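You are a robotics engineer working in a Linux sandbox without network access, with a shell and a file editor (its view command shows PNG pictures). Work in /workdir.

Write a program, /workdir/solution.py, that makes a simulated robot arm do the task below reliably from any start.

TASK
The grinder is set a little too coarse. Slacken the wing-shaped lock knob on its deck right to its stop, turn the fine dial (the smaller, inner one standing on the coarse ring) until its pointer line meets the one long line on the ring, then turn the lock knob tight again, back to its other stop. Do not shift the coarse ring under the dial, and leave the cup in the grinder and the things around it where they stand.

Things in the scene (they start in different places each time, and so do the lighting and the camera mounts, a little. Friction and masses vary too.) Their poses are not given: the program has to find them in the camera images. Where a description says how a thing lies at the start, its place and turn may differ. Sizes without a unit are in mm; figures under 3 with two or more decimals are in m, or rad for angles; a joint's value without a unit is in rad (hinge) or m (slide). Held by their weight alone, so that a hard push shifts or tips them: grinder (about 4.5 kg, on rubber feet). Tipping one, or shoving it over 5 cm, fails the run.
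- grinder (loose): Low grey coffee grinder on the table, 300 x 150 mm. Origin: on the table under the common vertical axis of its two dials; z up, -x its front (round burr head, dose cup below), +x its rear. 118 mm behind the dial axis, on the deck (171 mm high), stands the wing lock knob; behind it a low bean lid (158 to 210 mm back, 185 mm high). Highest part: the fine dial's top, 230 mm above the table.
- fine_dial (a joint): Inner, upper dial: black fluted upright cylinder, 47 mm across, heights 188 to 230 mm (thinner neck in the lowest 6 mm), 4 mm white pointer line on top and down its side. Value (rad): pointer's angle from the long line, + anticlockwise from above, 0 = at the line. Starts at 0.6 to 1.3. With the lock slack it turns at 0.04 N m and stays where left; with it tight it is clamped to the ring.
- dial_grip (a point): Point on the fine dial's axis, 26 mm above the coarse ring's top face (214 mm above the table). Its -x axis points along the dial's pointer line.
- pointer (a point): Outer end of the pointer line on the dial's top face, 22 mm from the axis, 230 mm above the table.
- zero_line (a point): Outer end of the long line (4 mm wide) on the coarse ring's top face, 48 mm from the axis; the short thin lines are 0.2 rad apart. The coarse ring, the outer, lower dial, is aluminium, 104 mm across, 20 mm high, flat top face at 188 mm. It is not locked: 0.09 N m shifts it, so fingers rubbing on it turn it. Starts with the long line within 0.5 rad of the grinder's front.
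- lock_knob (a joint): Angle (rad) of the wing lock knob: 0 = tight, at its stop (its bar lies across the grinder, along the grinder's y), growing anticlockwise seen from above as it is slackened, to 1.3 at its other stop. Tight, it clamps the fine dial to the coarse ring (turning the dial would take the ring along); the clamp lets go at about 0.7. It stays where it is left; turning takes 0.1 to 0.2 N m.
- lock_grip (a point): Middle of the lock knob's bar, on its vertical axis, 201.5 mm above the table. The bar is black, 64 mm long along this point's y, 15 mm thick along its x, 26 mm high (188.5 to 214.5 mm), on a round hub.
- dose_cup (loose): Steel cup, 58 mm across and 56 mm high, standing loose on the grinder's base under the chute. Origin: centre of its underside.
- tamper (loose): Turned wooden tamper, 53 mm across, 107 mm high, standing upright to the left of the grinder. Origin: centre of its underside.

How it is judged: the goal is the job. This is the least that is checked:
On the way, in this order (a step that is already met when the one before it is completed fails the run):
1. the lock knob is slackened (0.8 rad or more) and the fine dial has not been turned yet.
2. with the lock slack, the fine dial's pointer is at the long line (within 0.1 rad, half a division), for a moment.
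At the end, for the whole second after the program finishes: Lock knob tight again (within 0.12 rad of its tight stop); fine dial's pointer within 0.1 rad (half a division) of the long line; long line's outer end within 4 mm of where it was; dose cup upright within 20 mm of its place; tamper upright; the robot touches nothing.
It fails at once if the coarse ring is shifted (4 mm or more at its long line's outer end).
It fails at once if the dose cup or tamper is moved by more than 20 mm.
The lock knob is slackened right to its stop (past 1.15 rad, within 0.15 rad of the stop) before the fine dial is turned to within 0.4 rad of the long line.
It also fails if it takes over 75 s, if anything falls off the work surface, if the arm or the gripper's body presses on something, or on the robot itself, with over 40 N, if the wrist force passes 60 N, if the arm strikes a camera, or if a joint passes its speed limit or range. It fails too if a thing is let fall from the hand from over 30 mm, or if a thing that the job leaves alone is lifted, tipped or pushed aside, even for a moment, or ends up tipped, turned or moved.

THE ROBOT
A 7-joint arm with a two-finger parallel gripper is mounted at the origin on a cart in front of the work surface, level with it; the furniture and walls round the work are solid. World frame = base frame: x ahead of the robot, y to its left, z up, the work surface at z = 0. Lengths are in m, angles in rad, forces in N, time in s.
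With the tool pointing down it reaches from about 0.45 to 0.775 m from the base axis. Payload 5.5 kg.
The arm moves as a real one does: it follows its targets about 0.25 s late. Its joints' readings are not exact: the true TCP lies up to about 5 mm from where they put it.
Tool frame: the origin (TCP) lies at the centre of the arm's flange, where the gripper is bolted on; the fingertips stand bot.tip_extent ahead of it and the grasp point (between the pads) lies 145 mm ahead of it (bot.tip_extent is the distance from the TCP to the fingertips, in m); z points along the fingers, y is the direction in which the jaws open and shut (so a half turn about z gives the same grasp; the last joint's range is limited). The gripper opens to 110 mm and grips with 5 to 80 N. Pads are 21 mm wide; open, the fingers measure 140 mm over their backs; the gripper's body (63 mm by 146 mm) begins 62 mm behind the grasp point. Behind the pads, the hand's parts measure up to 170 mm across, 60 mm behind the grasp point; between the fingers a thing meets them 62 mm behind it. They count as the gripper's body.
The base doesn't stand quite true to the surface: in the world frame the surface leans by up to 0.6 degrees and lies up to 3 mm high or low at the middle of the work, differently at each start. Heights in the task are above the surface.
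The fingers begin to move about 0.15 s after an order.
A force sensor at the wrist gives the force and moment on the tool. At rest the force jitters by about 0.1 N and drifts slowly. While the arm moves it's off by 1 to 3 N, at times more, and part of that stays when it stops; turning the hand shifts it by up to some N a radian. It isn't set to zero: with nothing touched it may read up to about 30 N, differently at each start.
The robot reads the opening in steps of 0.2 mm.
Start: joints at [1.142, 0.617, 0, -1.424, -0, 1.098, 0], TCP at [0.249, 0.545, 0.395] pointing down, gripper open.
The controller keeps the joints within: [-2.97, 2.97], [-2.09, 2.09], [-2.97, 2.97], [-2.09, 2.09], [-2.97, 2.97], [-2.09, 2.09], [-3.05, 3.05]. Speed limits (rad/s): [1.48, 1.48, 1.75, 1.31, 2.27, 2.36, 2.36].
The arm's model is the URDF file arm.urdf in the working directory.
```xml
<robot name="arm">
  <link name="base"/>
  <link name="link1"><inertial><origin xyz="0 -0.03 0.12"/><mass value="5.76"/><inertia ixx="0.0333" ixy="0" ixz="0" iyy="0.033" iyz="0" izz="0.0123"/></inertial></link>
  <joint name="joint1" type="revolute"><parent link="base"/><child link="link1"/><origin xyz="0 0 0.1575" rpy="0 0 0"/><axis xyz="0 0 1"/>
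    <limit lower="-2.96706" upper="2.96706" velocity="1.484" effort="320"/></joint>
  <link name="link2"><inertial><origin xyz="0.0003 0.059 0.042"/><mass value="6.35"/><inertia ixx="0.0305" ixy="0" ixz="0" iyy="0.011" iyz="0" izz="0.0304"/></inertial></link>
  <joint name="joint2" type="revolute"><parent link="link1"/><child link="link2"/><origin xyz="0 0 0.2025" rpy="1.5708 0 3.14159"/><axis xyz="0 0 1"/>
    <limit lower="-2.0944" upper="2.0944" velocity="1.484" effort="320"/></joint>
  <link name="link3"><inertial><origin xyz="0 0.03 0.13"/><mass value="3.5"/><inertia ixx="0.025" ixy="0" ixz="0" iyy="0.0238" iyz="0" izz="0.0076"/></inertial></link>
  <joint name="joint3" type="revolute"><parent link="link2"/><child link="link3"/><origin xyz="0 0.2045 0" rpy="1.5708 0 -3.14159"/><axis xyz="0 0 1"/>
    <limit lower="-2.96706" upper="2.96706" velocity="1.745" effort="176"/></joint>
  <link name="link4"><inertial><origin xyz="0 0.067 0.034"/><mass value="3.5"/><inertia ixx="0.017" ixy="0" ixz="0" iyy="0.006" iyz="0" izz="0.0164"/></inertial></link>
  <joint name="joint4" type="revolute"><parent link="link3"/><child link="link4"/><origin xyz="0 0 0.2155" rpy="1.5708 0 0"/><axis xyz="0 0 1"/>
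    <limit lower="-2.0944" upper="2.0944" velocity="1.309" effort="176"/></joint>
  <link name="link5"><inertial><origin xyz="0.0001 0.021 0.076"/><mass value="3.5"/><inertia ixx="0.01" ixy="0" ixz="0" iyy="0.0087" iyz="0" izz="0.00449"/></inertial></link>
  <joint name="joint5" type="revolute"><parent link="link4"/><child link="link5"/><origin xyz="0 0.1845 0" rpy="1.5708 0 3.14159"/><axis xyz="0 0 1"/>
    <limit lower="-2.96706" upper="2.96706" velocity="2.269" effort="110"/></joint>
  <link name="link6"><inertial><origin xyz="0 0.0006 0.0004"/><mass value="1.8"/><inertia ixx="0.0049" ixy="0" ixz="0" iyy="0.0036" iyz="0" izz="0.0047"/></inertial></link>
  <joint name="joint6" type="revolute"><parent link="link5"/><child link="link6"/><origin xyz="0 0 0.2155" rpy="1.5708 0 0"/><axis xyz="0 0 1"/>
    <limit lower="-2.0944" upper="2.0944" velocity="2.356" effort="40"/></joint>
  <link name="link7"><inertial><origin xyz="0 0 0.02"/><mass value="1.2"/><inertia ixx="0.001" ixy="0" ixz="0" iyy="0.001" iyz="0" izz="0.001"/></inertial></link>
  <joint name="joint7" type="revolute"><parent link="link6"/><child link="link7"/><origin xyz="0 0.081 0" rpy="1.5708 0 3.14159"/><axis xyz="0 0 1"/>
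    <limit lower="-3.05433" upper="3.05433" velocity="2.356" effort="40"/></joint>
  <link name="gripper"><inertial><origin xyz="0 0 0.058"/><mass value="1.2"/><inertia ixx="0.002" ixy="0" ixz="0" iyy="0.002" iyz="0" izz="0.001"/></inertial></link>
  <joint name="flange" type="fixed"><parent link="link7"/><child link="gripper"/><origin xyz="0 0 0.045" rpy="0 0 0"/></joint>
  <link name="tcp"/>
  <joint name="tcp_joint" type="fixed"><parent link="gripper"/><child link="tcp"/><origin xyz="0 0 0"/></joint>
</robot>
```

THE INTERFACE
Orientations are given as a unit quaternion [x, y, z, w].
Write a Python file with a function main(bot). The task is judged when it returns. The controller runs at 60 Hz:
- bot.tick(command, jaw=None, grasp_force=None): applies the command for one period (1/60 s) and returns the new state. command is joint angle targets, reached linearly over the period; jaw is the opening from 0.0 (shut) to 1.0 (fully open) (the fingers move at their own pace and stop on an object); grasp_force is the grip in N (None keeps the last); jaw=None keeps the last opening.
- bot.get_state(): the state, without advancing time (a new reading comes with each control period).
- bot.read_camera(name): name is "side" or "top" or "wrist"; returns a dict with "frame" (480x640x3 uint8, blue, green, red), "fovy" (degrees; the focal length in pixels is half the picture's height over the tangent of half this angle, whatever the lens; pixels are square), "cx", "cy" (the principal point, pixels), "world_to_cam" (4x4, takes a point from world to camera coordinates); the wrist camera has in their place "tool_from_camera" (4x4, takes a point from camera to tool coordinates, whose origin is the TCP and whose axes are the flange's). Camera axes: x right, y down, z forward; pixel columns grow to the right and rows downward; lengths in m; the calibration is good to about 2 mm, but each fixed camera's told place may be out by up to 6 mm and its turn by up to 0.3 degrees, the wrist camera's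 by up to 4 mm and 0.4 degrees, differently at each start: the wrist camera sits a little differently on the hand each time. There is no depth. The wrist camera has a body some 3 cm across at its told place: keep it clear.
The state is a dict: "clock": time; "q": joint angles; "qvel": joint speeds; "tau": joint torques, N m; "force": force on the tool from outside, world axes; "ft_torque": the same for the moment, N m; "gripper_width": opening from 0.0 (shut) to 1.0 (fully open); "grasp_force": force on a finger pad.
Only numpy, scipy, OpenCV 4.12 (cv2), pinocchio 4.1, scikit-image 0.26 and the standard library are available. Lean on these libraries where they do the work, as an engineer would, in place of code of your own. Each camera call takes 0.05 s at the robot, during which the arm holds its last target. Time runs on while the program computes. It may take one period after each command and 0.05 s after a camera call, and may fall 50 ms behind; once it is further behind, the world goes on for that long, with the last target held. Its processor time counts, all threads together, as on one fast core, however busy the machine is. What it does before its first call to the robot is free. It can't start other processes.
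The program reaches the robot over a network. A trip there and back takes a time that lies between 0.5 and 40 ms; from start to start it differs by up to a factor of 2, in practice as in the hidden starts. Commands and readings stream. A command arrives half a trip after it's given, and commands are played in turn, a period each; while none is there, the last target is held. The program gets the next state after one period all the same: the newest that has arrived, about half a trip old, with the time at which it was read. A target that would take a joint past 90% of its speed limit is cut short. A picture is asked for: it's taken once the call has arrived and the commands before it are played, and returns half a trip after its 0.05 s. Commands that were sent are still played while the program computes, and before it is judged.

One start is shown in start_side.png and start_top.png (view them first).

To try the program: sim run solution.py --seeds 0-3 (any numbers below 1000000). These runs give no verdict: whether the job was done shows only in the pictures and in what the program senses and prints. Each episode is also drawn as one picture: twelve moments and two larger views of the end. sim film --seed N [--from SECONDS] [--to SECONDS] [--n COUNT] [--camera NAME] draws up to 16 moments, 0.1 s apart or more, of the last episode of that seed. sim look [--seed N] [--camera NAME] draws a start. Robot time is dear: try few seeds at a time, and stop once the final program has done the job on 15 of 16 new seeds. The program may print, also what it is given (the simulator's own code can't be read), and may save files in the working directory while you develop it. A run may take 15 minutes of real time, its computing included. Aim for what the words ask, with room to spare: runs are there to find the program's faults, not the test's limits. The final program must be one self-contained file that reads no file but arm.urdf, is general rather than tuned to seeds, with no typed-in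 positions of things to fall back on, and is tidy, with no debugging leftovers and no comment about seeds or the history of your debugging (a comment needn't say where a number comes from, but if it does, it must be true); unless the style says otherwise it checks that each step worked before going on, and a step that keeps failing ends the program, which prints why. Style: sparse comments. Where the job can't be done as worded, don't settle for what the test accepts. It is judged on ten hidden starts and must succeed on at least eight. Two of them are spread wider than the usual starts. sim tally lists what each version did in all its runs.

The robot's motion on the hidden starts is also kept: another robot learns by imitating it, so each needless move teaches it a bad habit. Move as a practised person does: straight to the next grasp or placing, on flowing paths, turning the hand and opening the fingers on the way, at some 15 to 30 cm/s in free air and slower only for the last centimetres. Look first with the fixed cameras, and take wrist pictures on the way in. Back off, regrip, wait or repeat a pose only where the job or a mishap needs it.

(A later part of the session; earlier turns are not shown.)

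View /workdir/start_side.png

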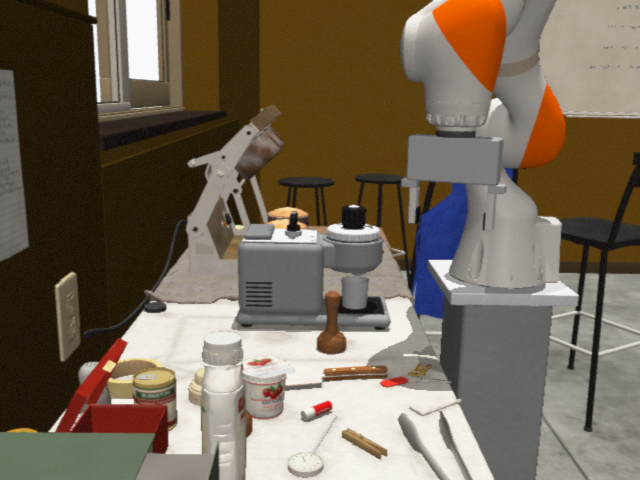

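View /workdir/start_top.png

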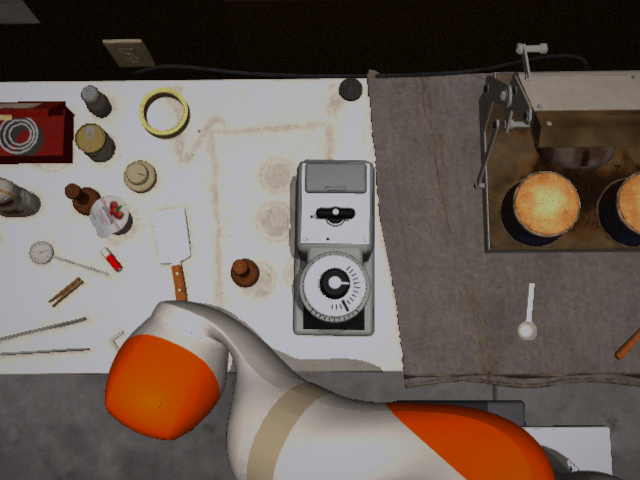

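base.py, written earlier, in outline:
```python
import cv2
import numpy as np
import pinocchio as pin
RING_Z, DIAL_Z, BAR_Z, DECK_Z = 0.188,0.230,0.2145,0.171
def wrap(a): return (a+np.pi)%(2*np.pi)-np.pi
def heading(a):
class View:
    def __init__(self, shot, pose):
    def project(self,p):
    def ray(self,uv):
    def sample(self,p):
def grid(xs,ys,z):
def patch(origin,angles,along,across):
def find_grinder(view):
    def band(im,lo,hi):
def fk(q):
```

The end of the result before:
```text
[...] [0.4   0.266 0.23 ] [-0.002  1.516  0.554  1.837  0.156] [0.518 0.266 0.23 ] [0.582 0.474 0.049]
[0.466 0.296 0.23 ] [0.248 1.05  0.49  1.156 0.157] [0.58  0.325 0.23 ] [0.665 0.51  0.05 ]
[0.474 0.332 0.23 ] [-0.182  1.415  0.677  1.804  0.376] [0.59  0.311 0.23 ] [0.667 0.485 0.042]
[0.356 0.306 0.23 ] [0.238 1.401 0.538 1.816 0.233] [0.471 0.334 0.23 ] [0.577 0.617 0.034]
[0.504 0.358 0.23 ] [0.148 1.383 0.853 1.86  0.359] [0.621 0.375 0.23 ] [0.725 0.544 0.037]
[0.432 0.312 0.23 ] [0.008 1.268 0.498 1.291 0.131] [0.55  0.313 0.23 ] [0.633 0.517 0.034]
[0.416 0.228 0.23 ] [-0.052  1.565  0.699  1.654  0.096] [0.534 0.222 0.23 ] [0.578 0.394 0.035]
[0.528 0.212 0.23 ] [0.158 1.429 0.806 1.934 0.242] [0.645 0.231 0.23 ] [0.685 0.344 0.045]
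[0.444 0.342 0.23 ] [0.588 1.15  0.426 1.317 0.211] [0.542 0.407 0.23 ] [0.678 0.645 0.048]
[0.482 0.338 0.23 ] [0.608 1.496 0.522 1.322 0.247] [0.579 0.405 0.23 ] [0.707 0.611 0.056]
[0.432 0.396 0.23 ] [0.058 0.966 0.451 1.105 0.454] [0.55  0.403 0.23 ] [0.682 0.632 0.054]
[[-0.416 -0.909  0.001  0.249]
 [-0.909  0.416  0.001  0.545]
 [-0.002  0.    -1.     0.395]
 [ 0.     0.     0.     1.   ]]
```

```bash
cd /workdir; sim run look.py --seeds 1-2; ls d | grep look; python -c "
import pickle,glob,cv2,numpy as np
for k,f in enumerate(sorted(glob.glob('d/look*'))):
    top,sh,log=pickle.load(open(f,'rb'))
    for n,a,c,b in sh: print(n,round(a['clock'],4),round(b['clock'],4),list(c))
    ims=[s[2]['frame'] for s in sh[5:]]
    ims+=[ims[0]*0]*20
    cv2.imwrite(f'pics/m{k}.png',cv2.resize(np.vstack([np.hstack(ims[r*4:r*4+4]) for r in range(4)]),None,fx=.7,fy=.7,interpolation=cv2.INTER_AREA))
    print([round(l[1]['clock']*60,2) for l in log[:35]])
"
```

View /workdir/pics/m1.png

```text
seed 1: ran (14.83 s)
  peaks (forces smoothed over 0.04 s; joint_speed as a share of its limit): {'wrist_N': 2.11, 'joint_speed': 0.62}
seed 2: ran (14.92 s)
  peaks (forces smoothed over 0.04 s; joint_speed as a share of its limit): {'wrist_N': 2.8, 'joint_speed': 0.61}
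seed 1 drawn, picture: /workdir/pics/film_18_1.png
seed 2 drawn, picture: /workdir/pics/film_18_2.png
2 run
look_11.pkl
look_22.pkl
start 0.0667 0.1333 ['frame', 'fovy', 'cx', 'cy', 'tool_from_camera']
mv 0.3 0.3833 ['frame', 'fovy', 'cx', 'cy', 'tool_from_camera']
mv 0.55 0.625 ['frame', 'fovy', 'cx', 'cy', 'tool_from_camera']
mv 0.7917 0.8667 ['frame', 'fovy', 'cx', 'cy', 'tool_from_camera']
rest 1.1167 1.1917 ['frame', 'fovy', 'cx', 'cy', 'tool_from_camera']
mv 2.6917 2.7667 ['frame', 'fovy', 'cx', 'cy', 'tool_from_camera']
mv 3.0167 3.0917 ['frame', 'fovy', 'cx', 'cy', 'tool_from_camera']
mv 3.3417 3.4167 ['frame', 'fovy', 'cx', 'cy', 'tool_from_camera']
mv 3.6667 3.75 ['frame', 'fovy', 'cx', 'cy', 'tool_from_camera']
rest 4.4333 4.5083 ['frame', 'fovy', 'cx', 'cy', 'tool_from_camera']
mv 4.8417 4.925 ['frame', 'fovy', 'cx', 'cy', 'tool_from_camera']
mv 5.175 5.25 ['frame', 'fovy', 'cx', 'cy', 'tool_from_camera']
rest 6.0 6.075 ['frame', 'fovy', 'cx', 'cy', 'tool_from_camera']
mv 6.575 6.65 ['frame', 'fovy', 'cx', 'cy', 'tool_from_camera']
mv 6.9833 7.0583 ['frame', 'fovy', 'cx', 'cy', 'tool_from_camera']
rest 8.1583 8.2333 ['frame', 'fovy', 'cx', 'cy', 'tool_from_camera']
mv 8.7333 8.8083 ['frame', 'fovy', 'cx', 'cy', 'tool_from_camera']
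mv 9.1417 9.225 ['frame', 'fovy', 'cx', 'cy', 'tool_from_camera']
rest 10.125 10.2 ['frame', 'fovy', 'cx', 'cy', 'tool_from_camera']
rest 11.6333 11.7167 ['frame', 'fovy', 'cx', 'cy', 'tool_from_camera']
rest 13.45 13.525 ['frame', 'fovy', 'cx', 'cy', 'tool_from_camera']
[9.0, 10.0, 11.0, 12.0, 13.0, 14.0, 15.0, 16.0, 17.0, 18.0, 24.0, 25.0, 26.0, 27.0, 28.0, 29.0, 30.0, 31.0, 32.0, 33.0, 38.5, 39.5, 40.5, 41.5, 42.5, 43.5, 44.5, 45.5, 46.5, 47.5, 53.0, 54.0, 55.0, 56.0, 57.0]
start 0.0667 0.1417 ['frame', 'fovy', 'cx', 'cy', 'tool_from_camera']
mv 0.3083 0.3917 ['frame', 'fovy', 'cx', 'cy', 'tool_from_camera']
mv 0.5583 0.6417 ['frame', 'fovy', 'cx', 'cy', 'tool_from_camera']
mv 0.8083 0.8833 ['frame', 'fovy', 'cx', 'cy', 'tool_from_camera']
rest 1.1333 1.2167 ['frame', 'fovy', 'cx', 'cy', 'tool_from_camera']
mv 2.7167 2.8 ['frame', 'fovy', 'cx', 'cy', 'tool_from_camera']
mv 3.05 3.125 ['frame', 'fovy', 'cx', 'cy', 'tool_from_camera']
mv 3.375 3.4583 ['frame', 'fovy', 'cx', 'cy', 'tool_from_camera']
mv 3.7083 3.7917 ['frame', 'fovy', 'cx', 'cy', 'tool_from_camera']
rest 4.475 4.55 ['frame', 'fovy', 'cx', 'cy', 'tool_from_camera']
mv 4.8833 4.9667 ['frame', 'fovy', 'cx', 'cy', 'tool_from_camera']
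mv 5.2167 5.3 ['frame', 'fovy', 'cx', 'cy', 'tool_from_camera']
rest 6.05 6.125 ['frame', 'fovy', 'cx', 'cy', 'tool_from_camera']
mv 6.625 6.7083 ['frame', 'fovy', 'cx', 'cy', 'tool_from_camera']
mv 7.0417 7.125 ['frame', 'fovy', 'cx', 'cy', 'tool_from_camera']
rest 8.225 8.3 ['frame', 'fovy', 'cx', 'cy', 'tool_from_camera']
mv 8.8 8.8833 ['frame', 'fovy', 'cx', 'cy', 'tool_from_camera']
mv 9.2167 9.3 ['frame', 'fovy', 'cx', 'cy', 'tool_from_camera']
rest 10.2 10.275 ['frame', 'fovy', 'cx', 'cy', 'tool_from_camera']
rest 11.7083 11.7917 ['frame', 'fovy', 'cx', 'cy', 'tool_from_camera']
rest 13.525 13.6083 ['frame', 'fovy', 'cx', 'cy', 'tool_from_camera']
[9.5, 10.5, 11.5, 12.5, 13.5, 14.5, 15.5, 16.5, 17.5, 18.5, 24.5, 25.5, 26.5, 27.5, 28.5, 29.5, 30.5, 31.5, 32.5, 33.5, 39.5, 40.5, 41.5, 42.5, 43.5, 44.5, 45.5, 46.5, 47.5, 48.5, 54.0, 55.0, 56.0, 57.0, 58.0]
```

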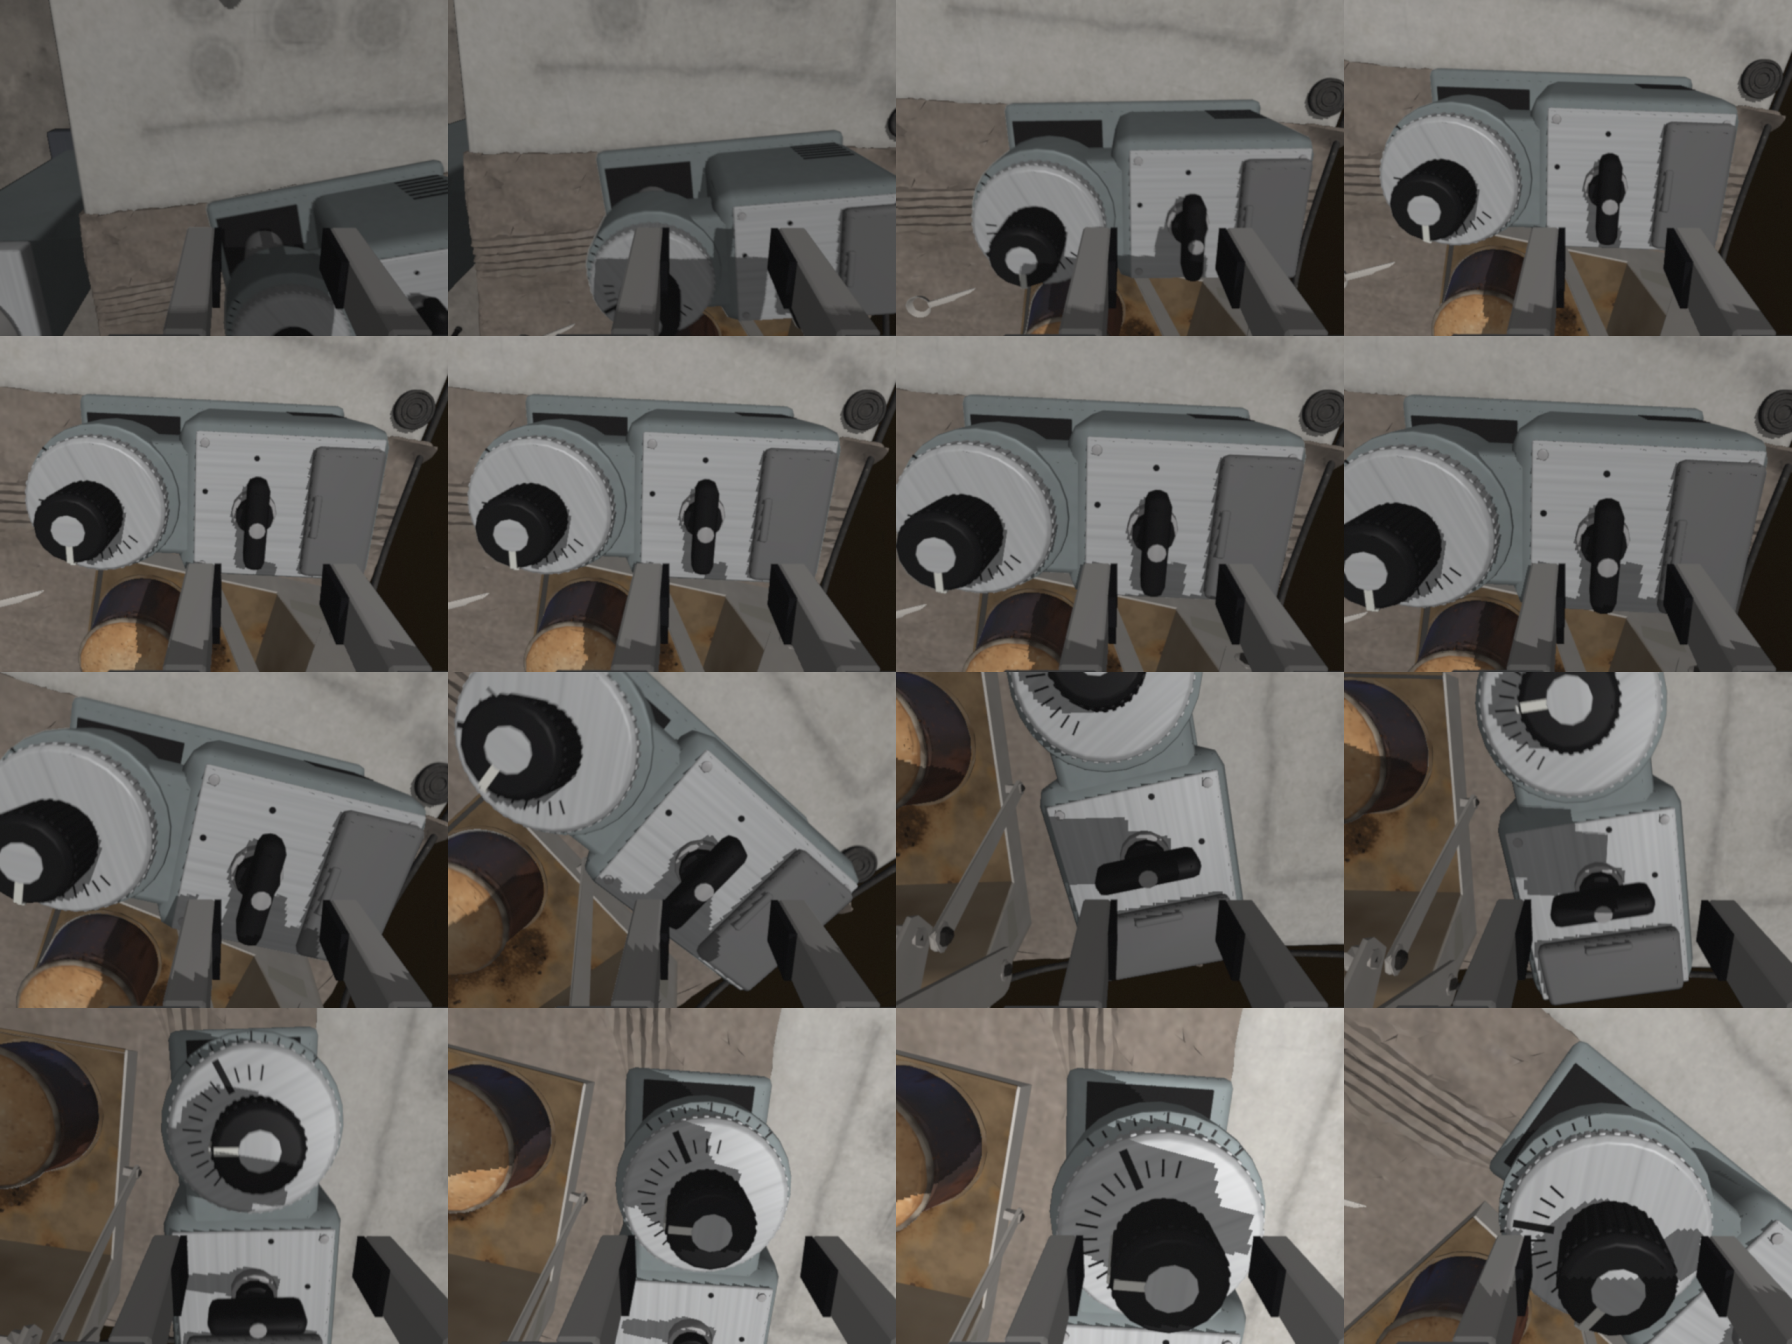

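```bash
cd /workdir; cat > t1.py <<'E'
from base import *
import pickle,glob,os,time
from scipy.optimize import least_squares
np.set_printoptions(precision=3,suppress=True,linewidth=160)
fs=sorted(glob.glob('d/start*.pkl'),key=os.path.getmtime)
out=[]
for f in fs[:12:3]:
    d=pickle.load(open(f,'rb')); v=View(d['wrist'],d['wrist']['tool_from_camera'])
    im=cv2.resize(cv2.convertScaleAbs(d['wrist']['frame'],alpha=1.8),None,fx=3,fy=3,interpolation=cv2.INTER_CUBIC)
    for s in(-1,1):
        P=np.array([[-.0105,s*.055,.1325],[-.0105,s*.055,.1575],[.0105,s*.055,.1575],[.0105,s*.055,.1325]])
        cv2.polylines(im,[np.int32(v.project(P)*3+1.5)],True,(0,0,255))
    out.append(im[870:,300:])
cv2.imwrite('pics/m.png',cv2.resize(np.vstack(out),None,fx=.7,fy=.7))
for r in(.5,.58,.66,.73,.78):
  for q3 in(0,-.3,-.6,-.9,-1.2,.3):
    q=np.array([0,.6,0,-1.4,0,1.1,0])
    for u in np.linspace(0,1,30): q[2]=q3*u; q=ik(q,np.array([.6+(r-.6)*u,0,.35]),0)
    print(r,q)
for r in (.73,.76,.78):
  for z in(.35,.4,.43,.46):
    q=np.array([0,.6,0,-1.4,0,1.1,0])
    for u in np.linspace(0,1,30): q=ik(q,np.array([.6+(r-.6)*u,0,z]),0)
    print(r,z,q)
top,sh,log=pickle.load(open('d/look_22.pkl','rb'))
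for c,s in log[-104::4]: print(round(s['clock'],3),round(c[6],4),round(s['q'][6],4),round(s['qvel'][6],3),s['force'],s['ft_torque'])
for c,s in log[-190:-104:4]: print(round(s['clock'],3),fk(c)[:3,3]*1e3,fk(s['q'])[:3,3]*1e3,s['force'],s['ft_torque'],s['gripper_width']*110)
print([round(s['gripper_width']*110,1) for c,s in log[:60]])
top,sh2,log=pickle.load(open('d/look_11.pkl','rb'))
cv2.imwrite('pics/w.png',cv2.convertScaleAbs(np.vstack([np.hstack([s[i][2]['frame'] for i in (9,18,19)]) for s in (sh,sh2)]),alpha=1.5))
E
python t1.py
```

View /workdir/pics/m.png

View /workdir/pics/w.png

```text
0.5 [-0.     0.478  0.    -1.79  -0.     0.874  0.   ]
0.5 [ 0.233  0.495 -0.3   -1.79   0.183  0.884 -0.149]
0.5 [ 0.457  0.549 -0.6   -1.79   0.379  0.92  -0.309]
0.5 [ 0.658  0.656 -0.9   -1.79   0.605  0.998 -0.485]
0.5 [ 0.815  0.843 -1.2   -1.79   0.867  1.15  -0.675]
0.5 [-0.233  0.495  0.3   -1.79  -0.183  0.884  0.149]
0.58 [ 0.     0.631  0.    -1.531 -0.     0.979  0.   ]
0.58 [ 0.205  0.65  -0.3   -1.531  0.215  0.993 -0.155]
0.58 [ 0.4    0.709 -0.6   -1.531  0.441  1.039 -0.314]
0.58 [ 0.57   0.82  -0.9   -1.531  0.685  1.13  -0.476]
0.58 [ 0.697  0.995 -1.2   -1.531  0.952  1.285 -0.63 ]
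0.58 [-0.205  0.65   0.3   -1.531 -0.215  0.993  0.155]
0.66 [ 0.     0.8    0.    -1.229 -0.     1.113  0.   ]
0.66 [ 0.17   0.818 -0.3   -1.229  0.241  1.129 -0.144]
0.66 [ 0.328  0.876 -0.6   -1.229  0.489  1.178 -0.285]
0.66 [ 0.464  0.977 -0.9   -1.229  0.748  1.269 -0.42 ]
0.66 [ 0.561  1.124 -1.2   -1.229  1.02   1.407 -0.536]
0.66 [-0.17   0.818  0.3   -1.229 -0.241  1.129  0.144]
0.73 [ 0.     0.977  0.    -0.896  0.     1.269  0.   ]
0.73 [ 0.127  0.993 -0.3   -0.896  0.261  1.283 -0.116]
0.73 [ 0.244  1.041 -0.6   -0.896  0.526  1.328 -0.227]
0.73 [ 0.342  1.122 -0.9   -0.896  0.797  1.404 -0.327]
0.73 [ 0.41   1.232 -1.2   -0.896  1.077  1.512 -0.407]
0.73 [-0.127  0.993  0.3   -0.896 -0.261  1.283  0.116]
0.78 [ 0.     1.152  0.    -0.556  0.     1.434  0.   ]
0.78 [ 0.08   1.163 -0.3   -0.556  0.277  1.444 -0.078]
0.78 [ 0.153  1.196 -0.6   -0.556  0.556  1.476 -0.15 ]
0.78 [ 0.214  1.249 -0.9   -0.556  0.839  1.529 -0.213]
0.78 [ 0.255  1.318 -1.2   -0.556  1.126  1.598 -0.259]
0.78 [-0.08   1.163  0.3   -0.556 -0.277  1.444  0.078]
0.73 0.35 [ 0.     0.977  0.    -0.896  0.     1.269  0.   ]
0.73 0.4 [ 0.     0.938  0.    -0.841  0.     1.363  0.   ]
0.73 0.43 [ 0.     0.92   0.    -0.797  0.     1.425  0.   ]
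0.73 0.46 [ 0.     0.909  0.    -0.742  0.     1.49   0.   ]
0.76 0.35 [ 0.     1.073  0.    -0.711  0.     1.358  0.   ]
0.76 0.4 [ 0.     1.042  0.    -0.644  0.     1.456  0.   ]
0.76 0.43 [ 0.     1.032  0.    -0.588  0.     1.522  0.   ]
0.76 0.46 [ 0.     1.03   0.    -0.516  0.     1.595  0.   ]
0.78 0.35 [ 0.     1.152  0.    -0.556  0.     1.434  0.   ]
0.78 0.4 [ 0.     1.132  0.    -0.47   0.     1.54   0.   ]
0.78 0.43 [ 0.     1.133  0.    -0.393  0.     1.616  0.   ]
0.78 0.46 [ 0.     1.153  0.    -0.278  0.     1.71   0.   ]
11.808 -3.0573 -3.0491 -0.0 [ -0.375  -2.824 -10.502] [ 0.172  0.02  -0.016]
11.875 -3.0384 -3.0491 -0.0 [ -0.321  -2.643 -10.395] [ 0.176  0.016 -0.016]
11.942 -2.9974 -3.049 0.0 [ -0.421  -2.787 -10.425] [ 0.172  0.018 -0.007]
12.008 -2.9376 -3.048 0.004 [ -0.438  -2.747 -10.381] [ 0.175  0.015 -0.012]
12.075 -2.8628 -3.0374 0.29 [ -0.218  -2.337 -10.625] [0.167 0.026 0.01 ]
12.142 -2.7764 -3.0103 0.519 [ -0.259  -2.343 -11.294] [ 0.172  0.006 -0.001]
12.208 -2.6819 -2.9678 0.747 [  0.584  -3.355 -10.386] [0.171 0.007 0.004]
12.275 -2.5831 -2.9105 0.955 [  0.16   -3.773 -10.306] [0.183 0.002 0.001]
12.342 -2.4834 -2.8404 1.13 [ -0.08   -2.667 -10.152] [ 0.171 -0.009  0.011]
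12.408 -2.3863 -2.7599 1.265 [-0.438 -1.832 -9.689] [ 0.174 -0.03  -0.001]
12.475 -2.2954 -2.6719 1.352 [ -0.344  -3.815 -10.218] [ 0.169 -0.048  0.003]
12.542 -2.2144 -2.5797 1.39 [ -0.215  -3.173 -11.193] [ 0.158 -0.061  0.008]
12.608 -2.1466 -2.4867 1.377 [ -0.359  -3.798 -10.754] [ 0.168 -0.069  0.01 ]
12.675 -2.0958 -2.3963 1.312 [-0.543 -2.808 -9.887] [ 0.153 -0.084  0.009]
12.742 -2.0654 -2.312 1.195 [ 0.523 -2.483 -9.657] [ 0.151 -0.089  0.009]
12.808 -2.0581 -2.2374 1.025 [-0.37  -1.719 -9.465] [ 0.136 -0.101  0.012]
12.875 -2.0581 -2.1759 0.802 [-0.606 -1.25  -9.771] [ 0.131 -0.113  0.011]
12.942 -2.0581 -2.1307 0.547 [ -0.402  -2.593 -10.071] [ 0.131 -0.119  0.017]
13.008 -2.0581 -2.1013 0.342 [ -0.206  -2.295 -10.729] [ 0.132 -0.124  0.015]
13.075 -2.0581 -2.0833 0.207 [ -0.016  -2.705 -10.454] [ 0.135 -0.118  0.019]
13.142 -2.0581 -2.0725 0.121 [ -0.027  -2.597 -10.341] [ 0.123 -0.126  0.025]
13.208 -2.0581 -2.0663 0.07 [ -0.268  -2.828 -10.745] [ 0.119 -0.127  0.027]
13.275 -2.0581 -2.0627 0.039 [ -0.288  -2.319 -10.337] [ 0.117 -0.129  0.025]
13.342 -2.0581 -2.0607 0.023 [ -0.301  -2.745 -10.589] [ 0.113 -0.125  0.031]
13.408 -2.0581 -2.0596 0.012 [ -0.351  -2.668 -10.654] [ 0.124 -0.126  0.027]
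13.475 -2.0581 -2.0589 0.007 [ -0.194  -2.729 -10.612] [ 0.122 -0.125  0.035]
10.292 [512.    176.    407.423] [512.02  176.003 407.501] [ -0.402  -2.642 -10.891] [ 0.174  0.018 -0.011] 75.03294117647059
10.358 [512.    176.    405.699] [512.01  176.003 407.501] [ -0.239  -2.712 -10.705] [ 0.171  0.018 -0.01 ] 75.03294117647059
10.425 [512.    176.    402.069] [512.007 176.003 407.476] [ -0.486  -2.623 -10.505] [ 0.18   0.021 -0.015] 75.03294117647059
10.492 [512.    176.    397.007] [512.016 176.004 407.111] [ -0.584  -2.683 -10.383] [ 0.177  0.016 -0.006] 75.03294117647059
10.558 [512.    176.    390.992] [512.027 176.009 405.878] [ -0.214  -2.664 -10.22 ] [ 0.178  0.023 -0.014] 75.03294117647059
10.625 [512.  176.  384.5] [512.042 176.014 403.473] [ -0.295  -2.503 -10.427] [ 0.177  0.021 -0.009] 75.03294117647059
10.692 [512.    176.    378.008] [512.06  176.02  399.862] [ 0.443 -1.422 -9.912] [ 0.176  0.012 -0.013] 75.03294117647059
10.758 [512.    176.    371.993] [512.079 176.028 395.213] [  0.027  -1.938 -10.632] [ 0.18   0.017 -0.013] 75.03294117647059
10.825 [512.    176.    366.931] [512.07  176.025 389.796] [ -0.513  -3.178 -10.128] [ 0.166  0.012 -0.014] 75.03294117647059
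10.892 [512.    176.    363.301] [512.103 176.037 384.07 ] [-1.008 -2.591 -9.295] [ 0.171  0.019 -0.009] 75.03294117647059
10.958 [512.    176.    361.577] [512.104 176.036 378.374] [ -0.109  -2.922 -10.118] [ 0.178  0.024 -0.009] 75.03294117647059
11.025 [512.  176.  361.5] [512.12  176.043 373.206] [ -0.642  -2.606 -10.47 ] [ 0.176  0.018 -0.012] 75.03294117647059
11.092 [512.  176.  361.5] [512.061 176.023 368.926] [ -1.085  -2.455 -10.98 ] [ 0.173  0.019 -0.008] 75.03294117647059
11.158 [512.  176.  361.5] [512.028 176.01  365.951] [ -0.467  -2.164 -10.968] [ 0.173  0.017 -0.008] 75.03294117647059
11.225 [512.  176.  361.5] [512.013 176.005 364.093] [ -0.218  -2.792 -10.658] [ 0.173  0.016 -0.021] 75.03294117647059
11.292 [512.  176.  361.5] [512.006 176.002 362.986] [ -0.689  -2.346 -10.522] [ 0.172  0.014 -0.004] 75.03294117647059
11.358 [512.  176.  361.5] [512.004 176.001 362.346] [ -0.605  -2.959 -10.819] [ 0.174  0.02  -0.02 ] 75.03294117647059
11.425 [512.  176.  361.5] [512.001 176.002 361.976] [ -0.4    -2.522 -10.395] [ 0.175  0.017 -0.017] 75.03294117647059
11.492 [512.  176.  361.5] [512.    176.001 361.767] [ -0.63   -2.686 -10.617] [ 0.168  0.016 -0.014] 75.03294117647059
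11.558 [512.  176.  361.5] [512.001 176.    361.648] [ -0.421  -2.665 -10.472] [ 0.175  0.015 -0.018] 75.03294117647059
11.625 [512.  176.  361.5] [512.001 175.999 361.583] [ -0.231  -2.587 -10.584] [ 0.17   0.015 -0.011] 75.03294117647059
11.692 [512.  176.  361.5] [512.    176.    361.547] [ -0.522  -2.812 -10.446] [ 0.173  0.017 -0.003] 75.03294117647059
[110.1, 110.1, 110.1, 110.1, 110.1, 110.1, 110.1, 110.1, 110.1, 110.1, 90.1, 84.1, 77.9, 71.3, 64.6, 58.8, 54.8, 51.9, 49.9, 48.4, 45.5, 45.3, 45.3, 45.1, 45.1, 45.1, 45.1, 45.1, 45.1, 45.1, 45.1, 45.1, 45.1, 45.1, 45.1, 45.1, 45.1, 45.1, 45.1, 45.1, 45.1, 45.1, 45.1, 45.1, 45.1, 45.1, 45.1, 45.1, 45.1, 45.1, 45.1, 45.1, 45.1, 45.1, 45.1, 45.1, 45.1, 45.1, 45.1, 45.1]
```

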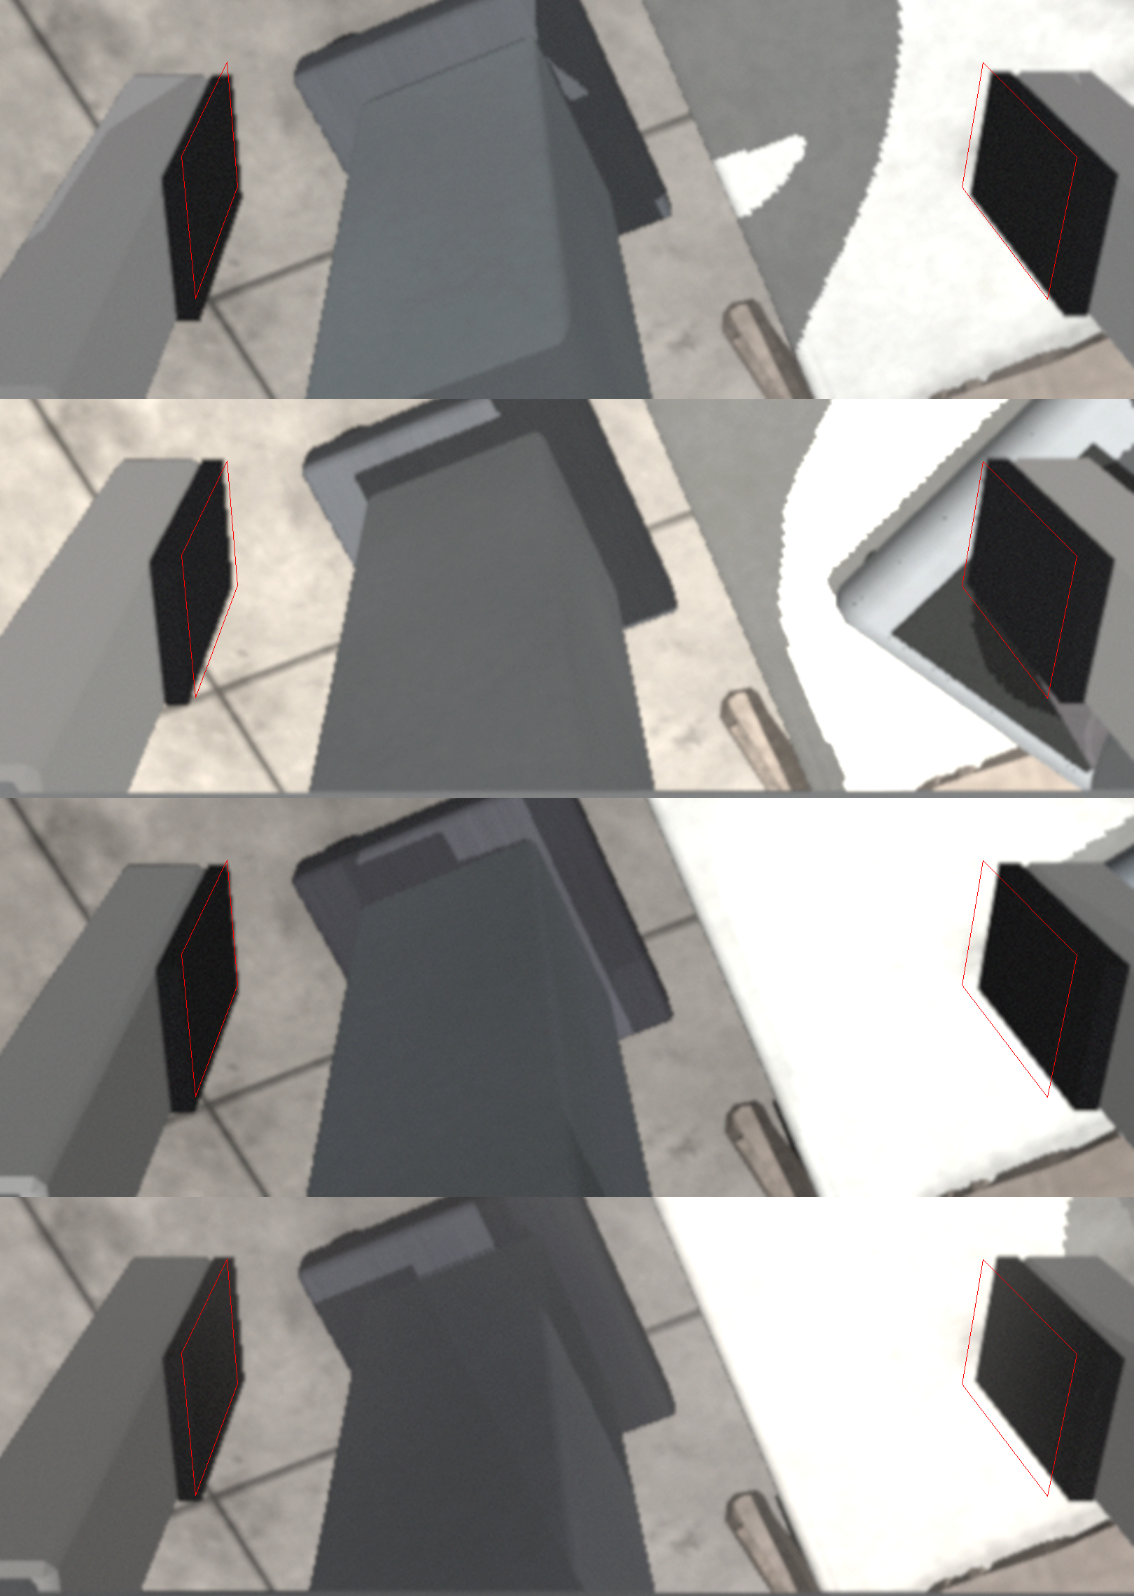

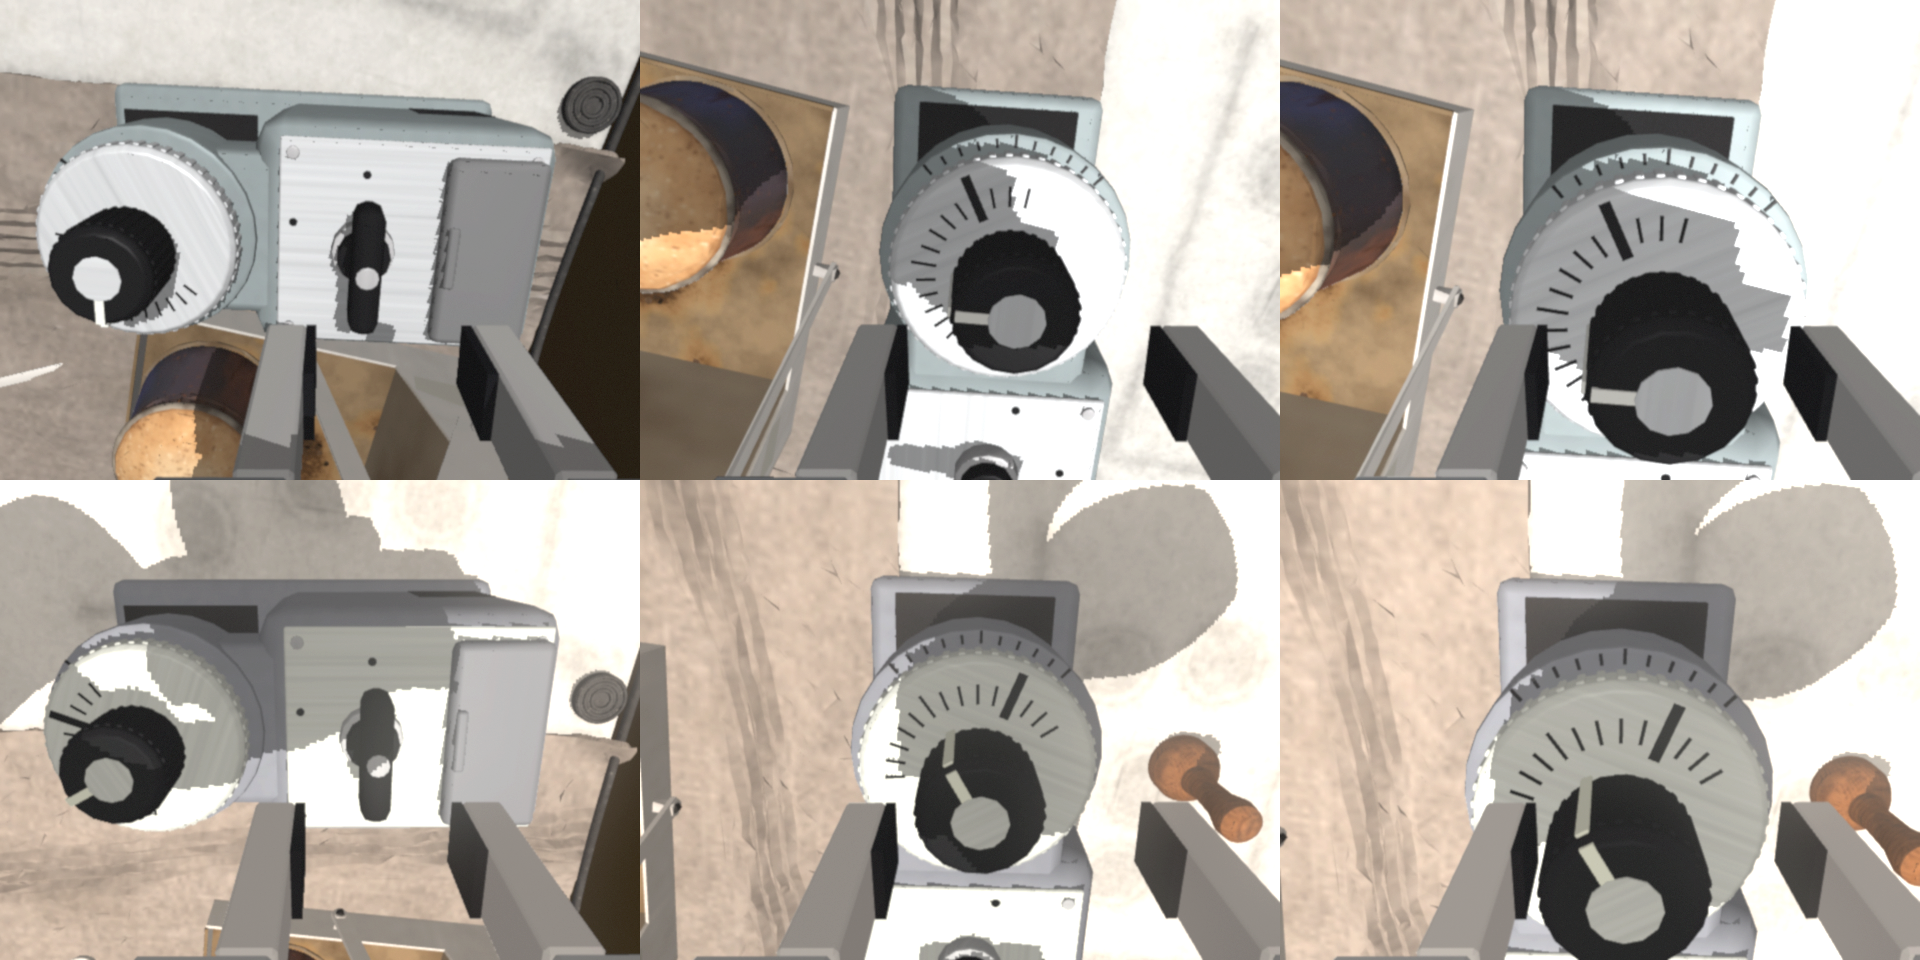

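```bash
cd /workdir; cat > t2.py <<'E'
from base import *
import pickle,glob,os,time
from scipy.optimize import least_squares
from scipy.ndimage import gaussian_filter1d
np.set_printoptions(precision=2,suppress=True,linewidth=160)
def edges(v,uv,n,reach):
    t=np.arange(-reach-2,reach+2.1,.5)
    pts=(uv[:,None]+n[:,None]*t[:,None]).astype(np.float32)
    pr=cv2.remap(v.grey,pts,None,cv2.INTER_LINEAR,borderMode=cv2.BORDER_REPLICATE)
    g=gaussian_filter1d(pr,1.5,axis=1,order=1)
    k=(g/(pr+10))[:,4:-4].argmax(1)[:,None]+np.arange(9)
    w=np.maximum(np.take_along_axis(g,k,1),1e-3)**2
    return uv+n*((w*t[k]).sum(1)/w.sum(1))[:,None]
def pads(w,hw=.0105,z0=.1325,z1=.1575,th=.005):
    out=[]
    for s in(-1,1):
        a,b=s*w/2,s*(w/2+th)
        c=np.array([[-hw,a,z1],[-hw,b,z1],[-hw,b,z0],[hw,b,z0],[hw,a,z0],[hw,a,z1]])[::s]
        out.append(np.linspace(c,np.roll(c,-1,0),11,axis=1)[:,2:-2])
    return np.concatenate(out)
def normals(uv):
    d=np.gradient(uv,axis=-2); d/=np.linalg.norm(d,axis=-1,keepdims=True); return np.stack([-d[...,1],d[...,0]],-1).reshape(-1,2)
def fit(v,model,x,reaches):
    for r in reaches:
        uv=v.project(model(x)); n=normals(uv); e=edges(v,uv.reshape(-1,2),n,r)
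        res=least_squares(lambda x:((v.project(model(x)).reshape(-1,2)-e)*n).sum(1),x,loss='cauchy',f_scale=r/6,x_scale=1e-3); x=res.x
    return x,res.fun
if __name__=='__main__':
  for f in sorted(glob.glob('d/start*.pkl'),key=os.path.getmtime):
    d=pickle.load(open(f,'rb')); v=View(d['wrist'],d['wrist']['tool_from_camera'])
    x,r=fit(v,lambda x:pads(.11)-x,np.zeros(3),(20,8,3))
    x2,r2=fit(v,lambda x:pads(.11,x[3],x[4],.1575,x[5])-x[:3],np.r_[x,.0105,.1325,.005],(8,3,3))
    print(x*1e3,np.median(abs(r)).round(2),x2*1e3,np.median(abs(r2)).round(2),(abs(r2)<1).mean().round(2),d['s']['gripper_width']*110)
E
python t2.py
```

```text
[-3.65  1.72 -1.65] 1.99 [ -0.93   1.02   0.95  10.29 131.23   2.93] 0.19 0.8 110.1075113122172
[-3.1  -2.17 -1.46] 2.03 [ -0.4   -2.94   0.56  10.41 131.02   2.86] 0.27 0.92 110.1075113122172
[-4.89  0.96 -2.91] 2.59 [ -1.98   0.22   0.03  10.36 131.25   2.78] 0.21 0.92 110.1075113122172
[-1.37  0.55 -1.11] 2.1 [  1.3   -0.17   1.64  10.36 131.3    2.88] 0.27 0.92 110.1075113122172
[ 0.98  1.39 -4.52] 2.53 [  3.68   0.64  -1.54  10.31 131.38   2.85] 0.18 1.0 110.1075113122172
[-0.57  0.45 -6.02] 1.96 [  1.72  -0.22  -3.21  10.57 131.01   2.82] 0.28 0.81 110.1075113122172
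[-1.57  1.76  0.48] 1.67 [  1.1    0.98   2.81  10.27 131.26   2.93] 0.24 0.92 110.1075113122172
[-1.59 -0.63 -1.51] 1.82 [  1.16  -1.29   1.1   10.3  131.37   2.91] 0.31 0.83 110.1075113122172
[-2.78 -1.04 -1.6 ] 2.37 [  0.03  -1.72   1.18  10.43 131.11   2.77] 0.23 0.92 110.1075113122172
[-1.55  2.17 -1.02] 1.78 [  1.09   1.34   1.09  10.38 131.17   2.9 ] 0.13 1.0 110.1075113122172
[-4.14 -2.15 -4.7 ] 2.32 [ -1.26  -2.76  -2.02  10.29 131.18   2.88] 0.29 0.83 110.1075113122172
[-5.07  1.6  -3.61] 2.05 [ -2.18   0.87  -0.71  10.37 131.35   2.84] 0.17 1.0 110.1075113122172
[-0.28  0.09 -0.32] 1.8 [  2.35  -0.63   2.47  10.31 131.27   2.86] 0.14 1.0 110.1075113122172
[-1.73  2.48 -0.69] 1.96 [  1.03   1.72   1.97  10.4  131.16   2.83] 0.06 1.0 110.1075113122172
[-3.37  1.4  -2.03] 1.92 [ -0.68   0.64   0.5   10.43 130.97   2.85] 0.14 0.92 110.1075113122172
[-0.89 -3.34 -0.11] 2.3 [  1.63  -3.89   2.3   10.37 131.14   2.96] 0.18 0.95 110.1075113122172
```

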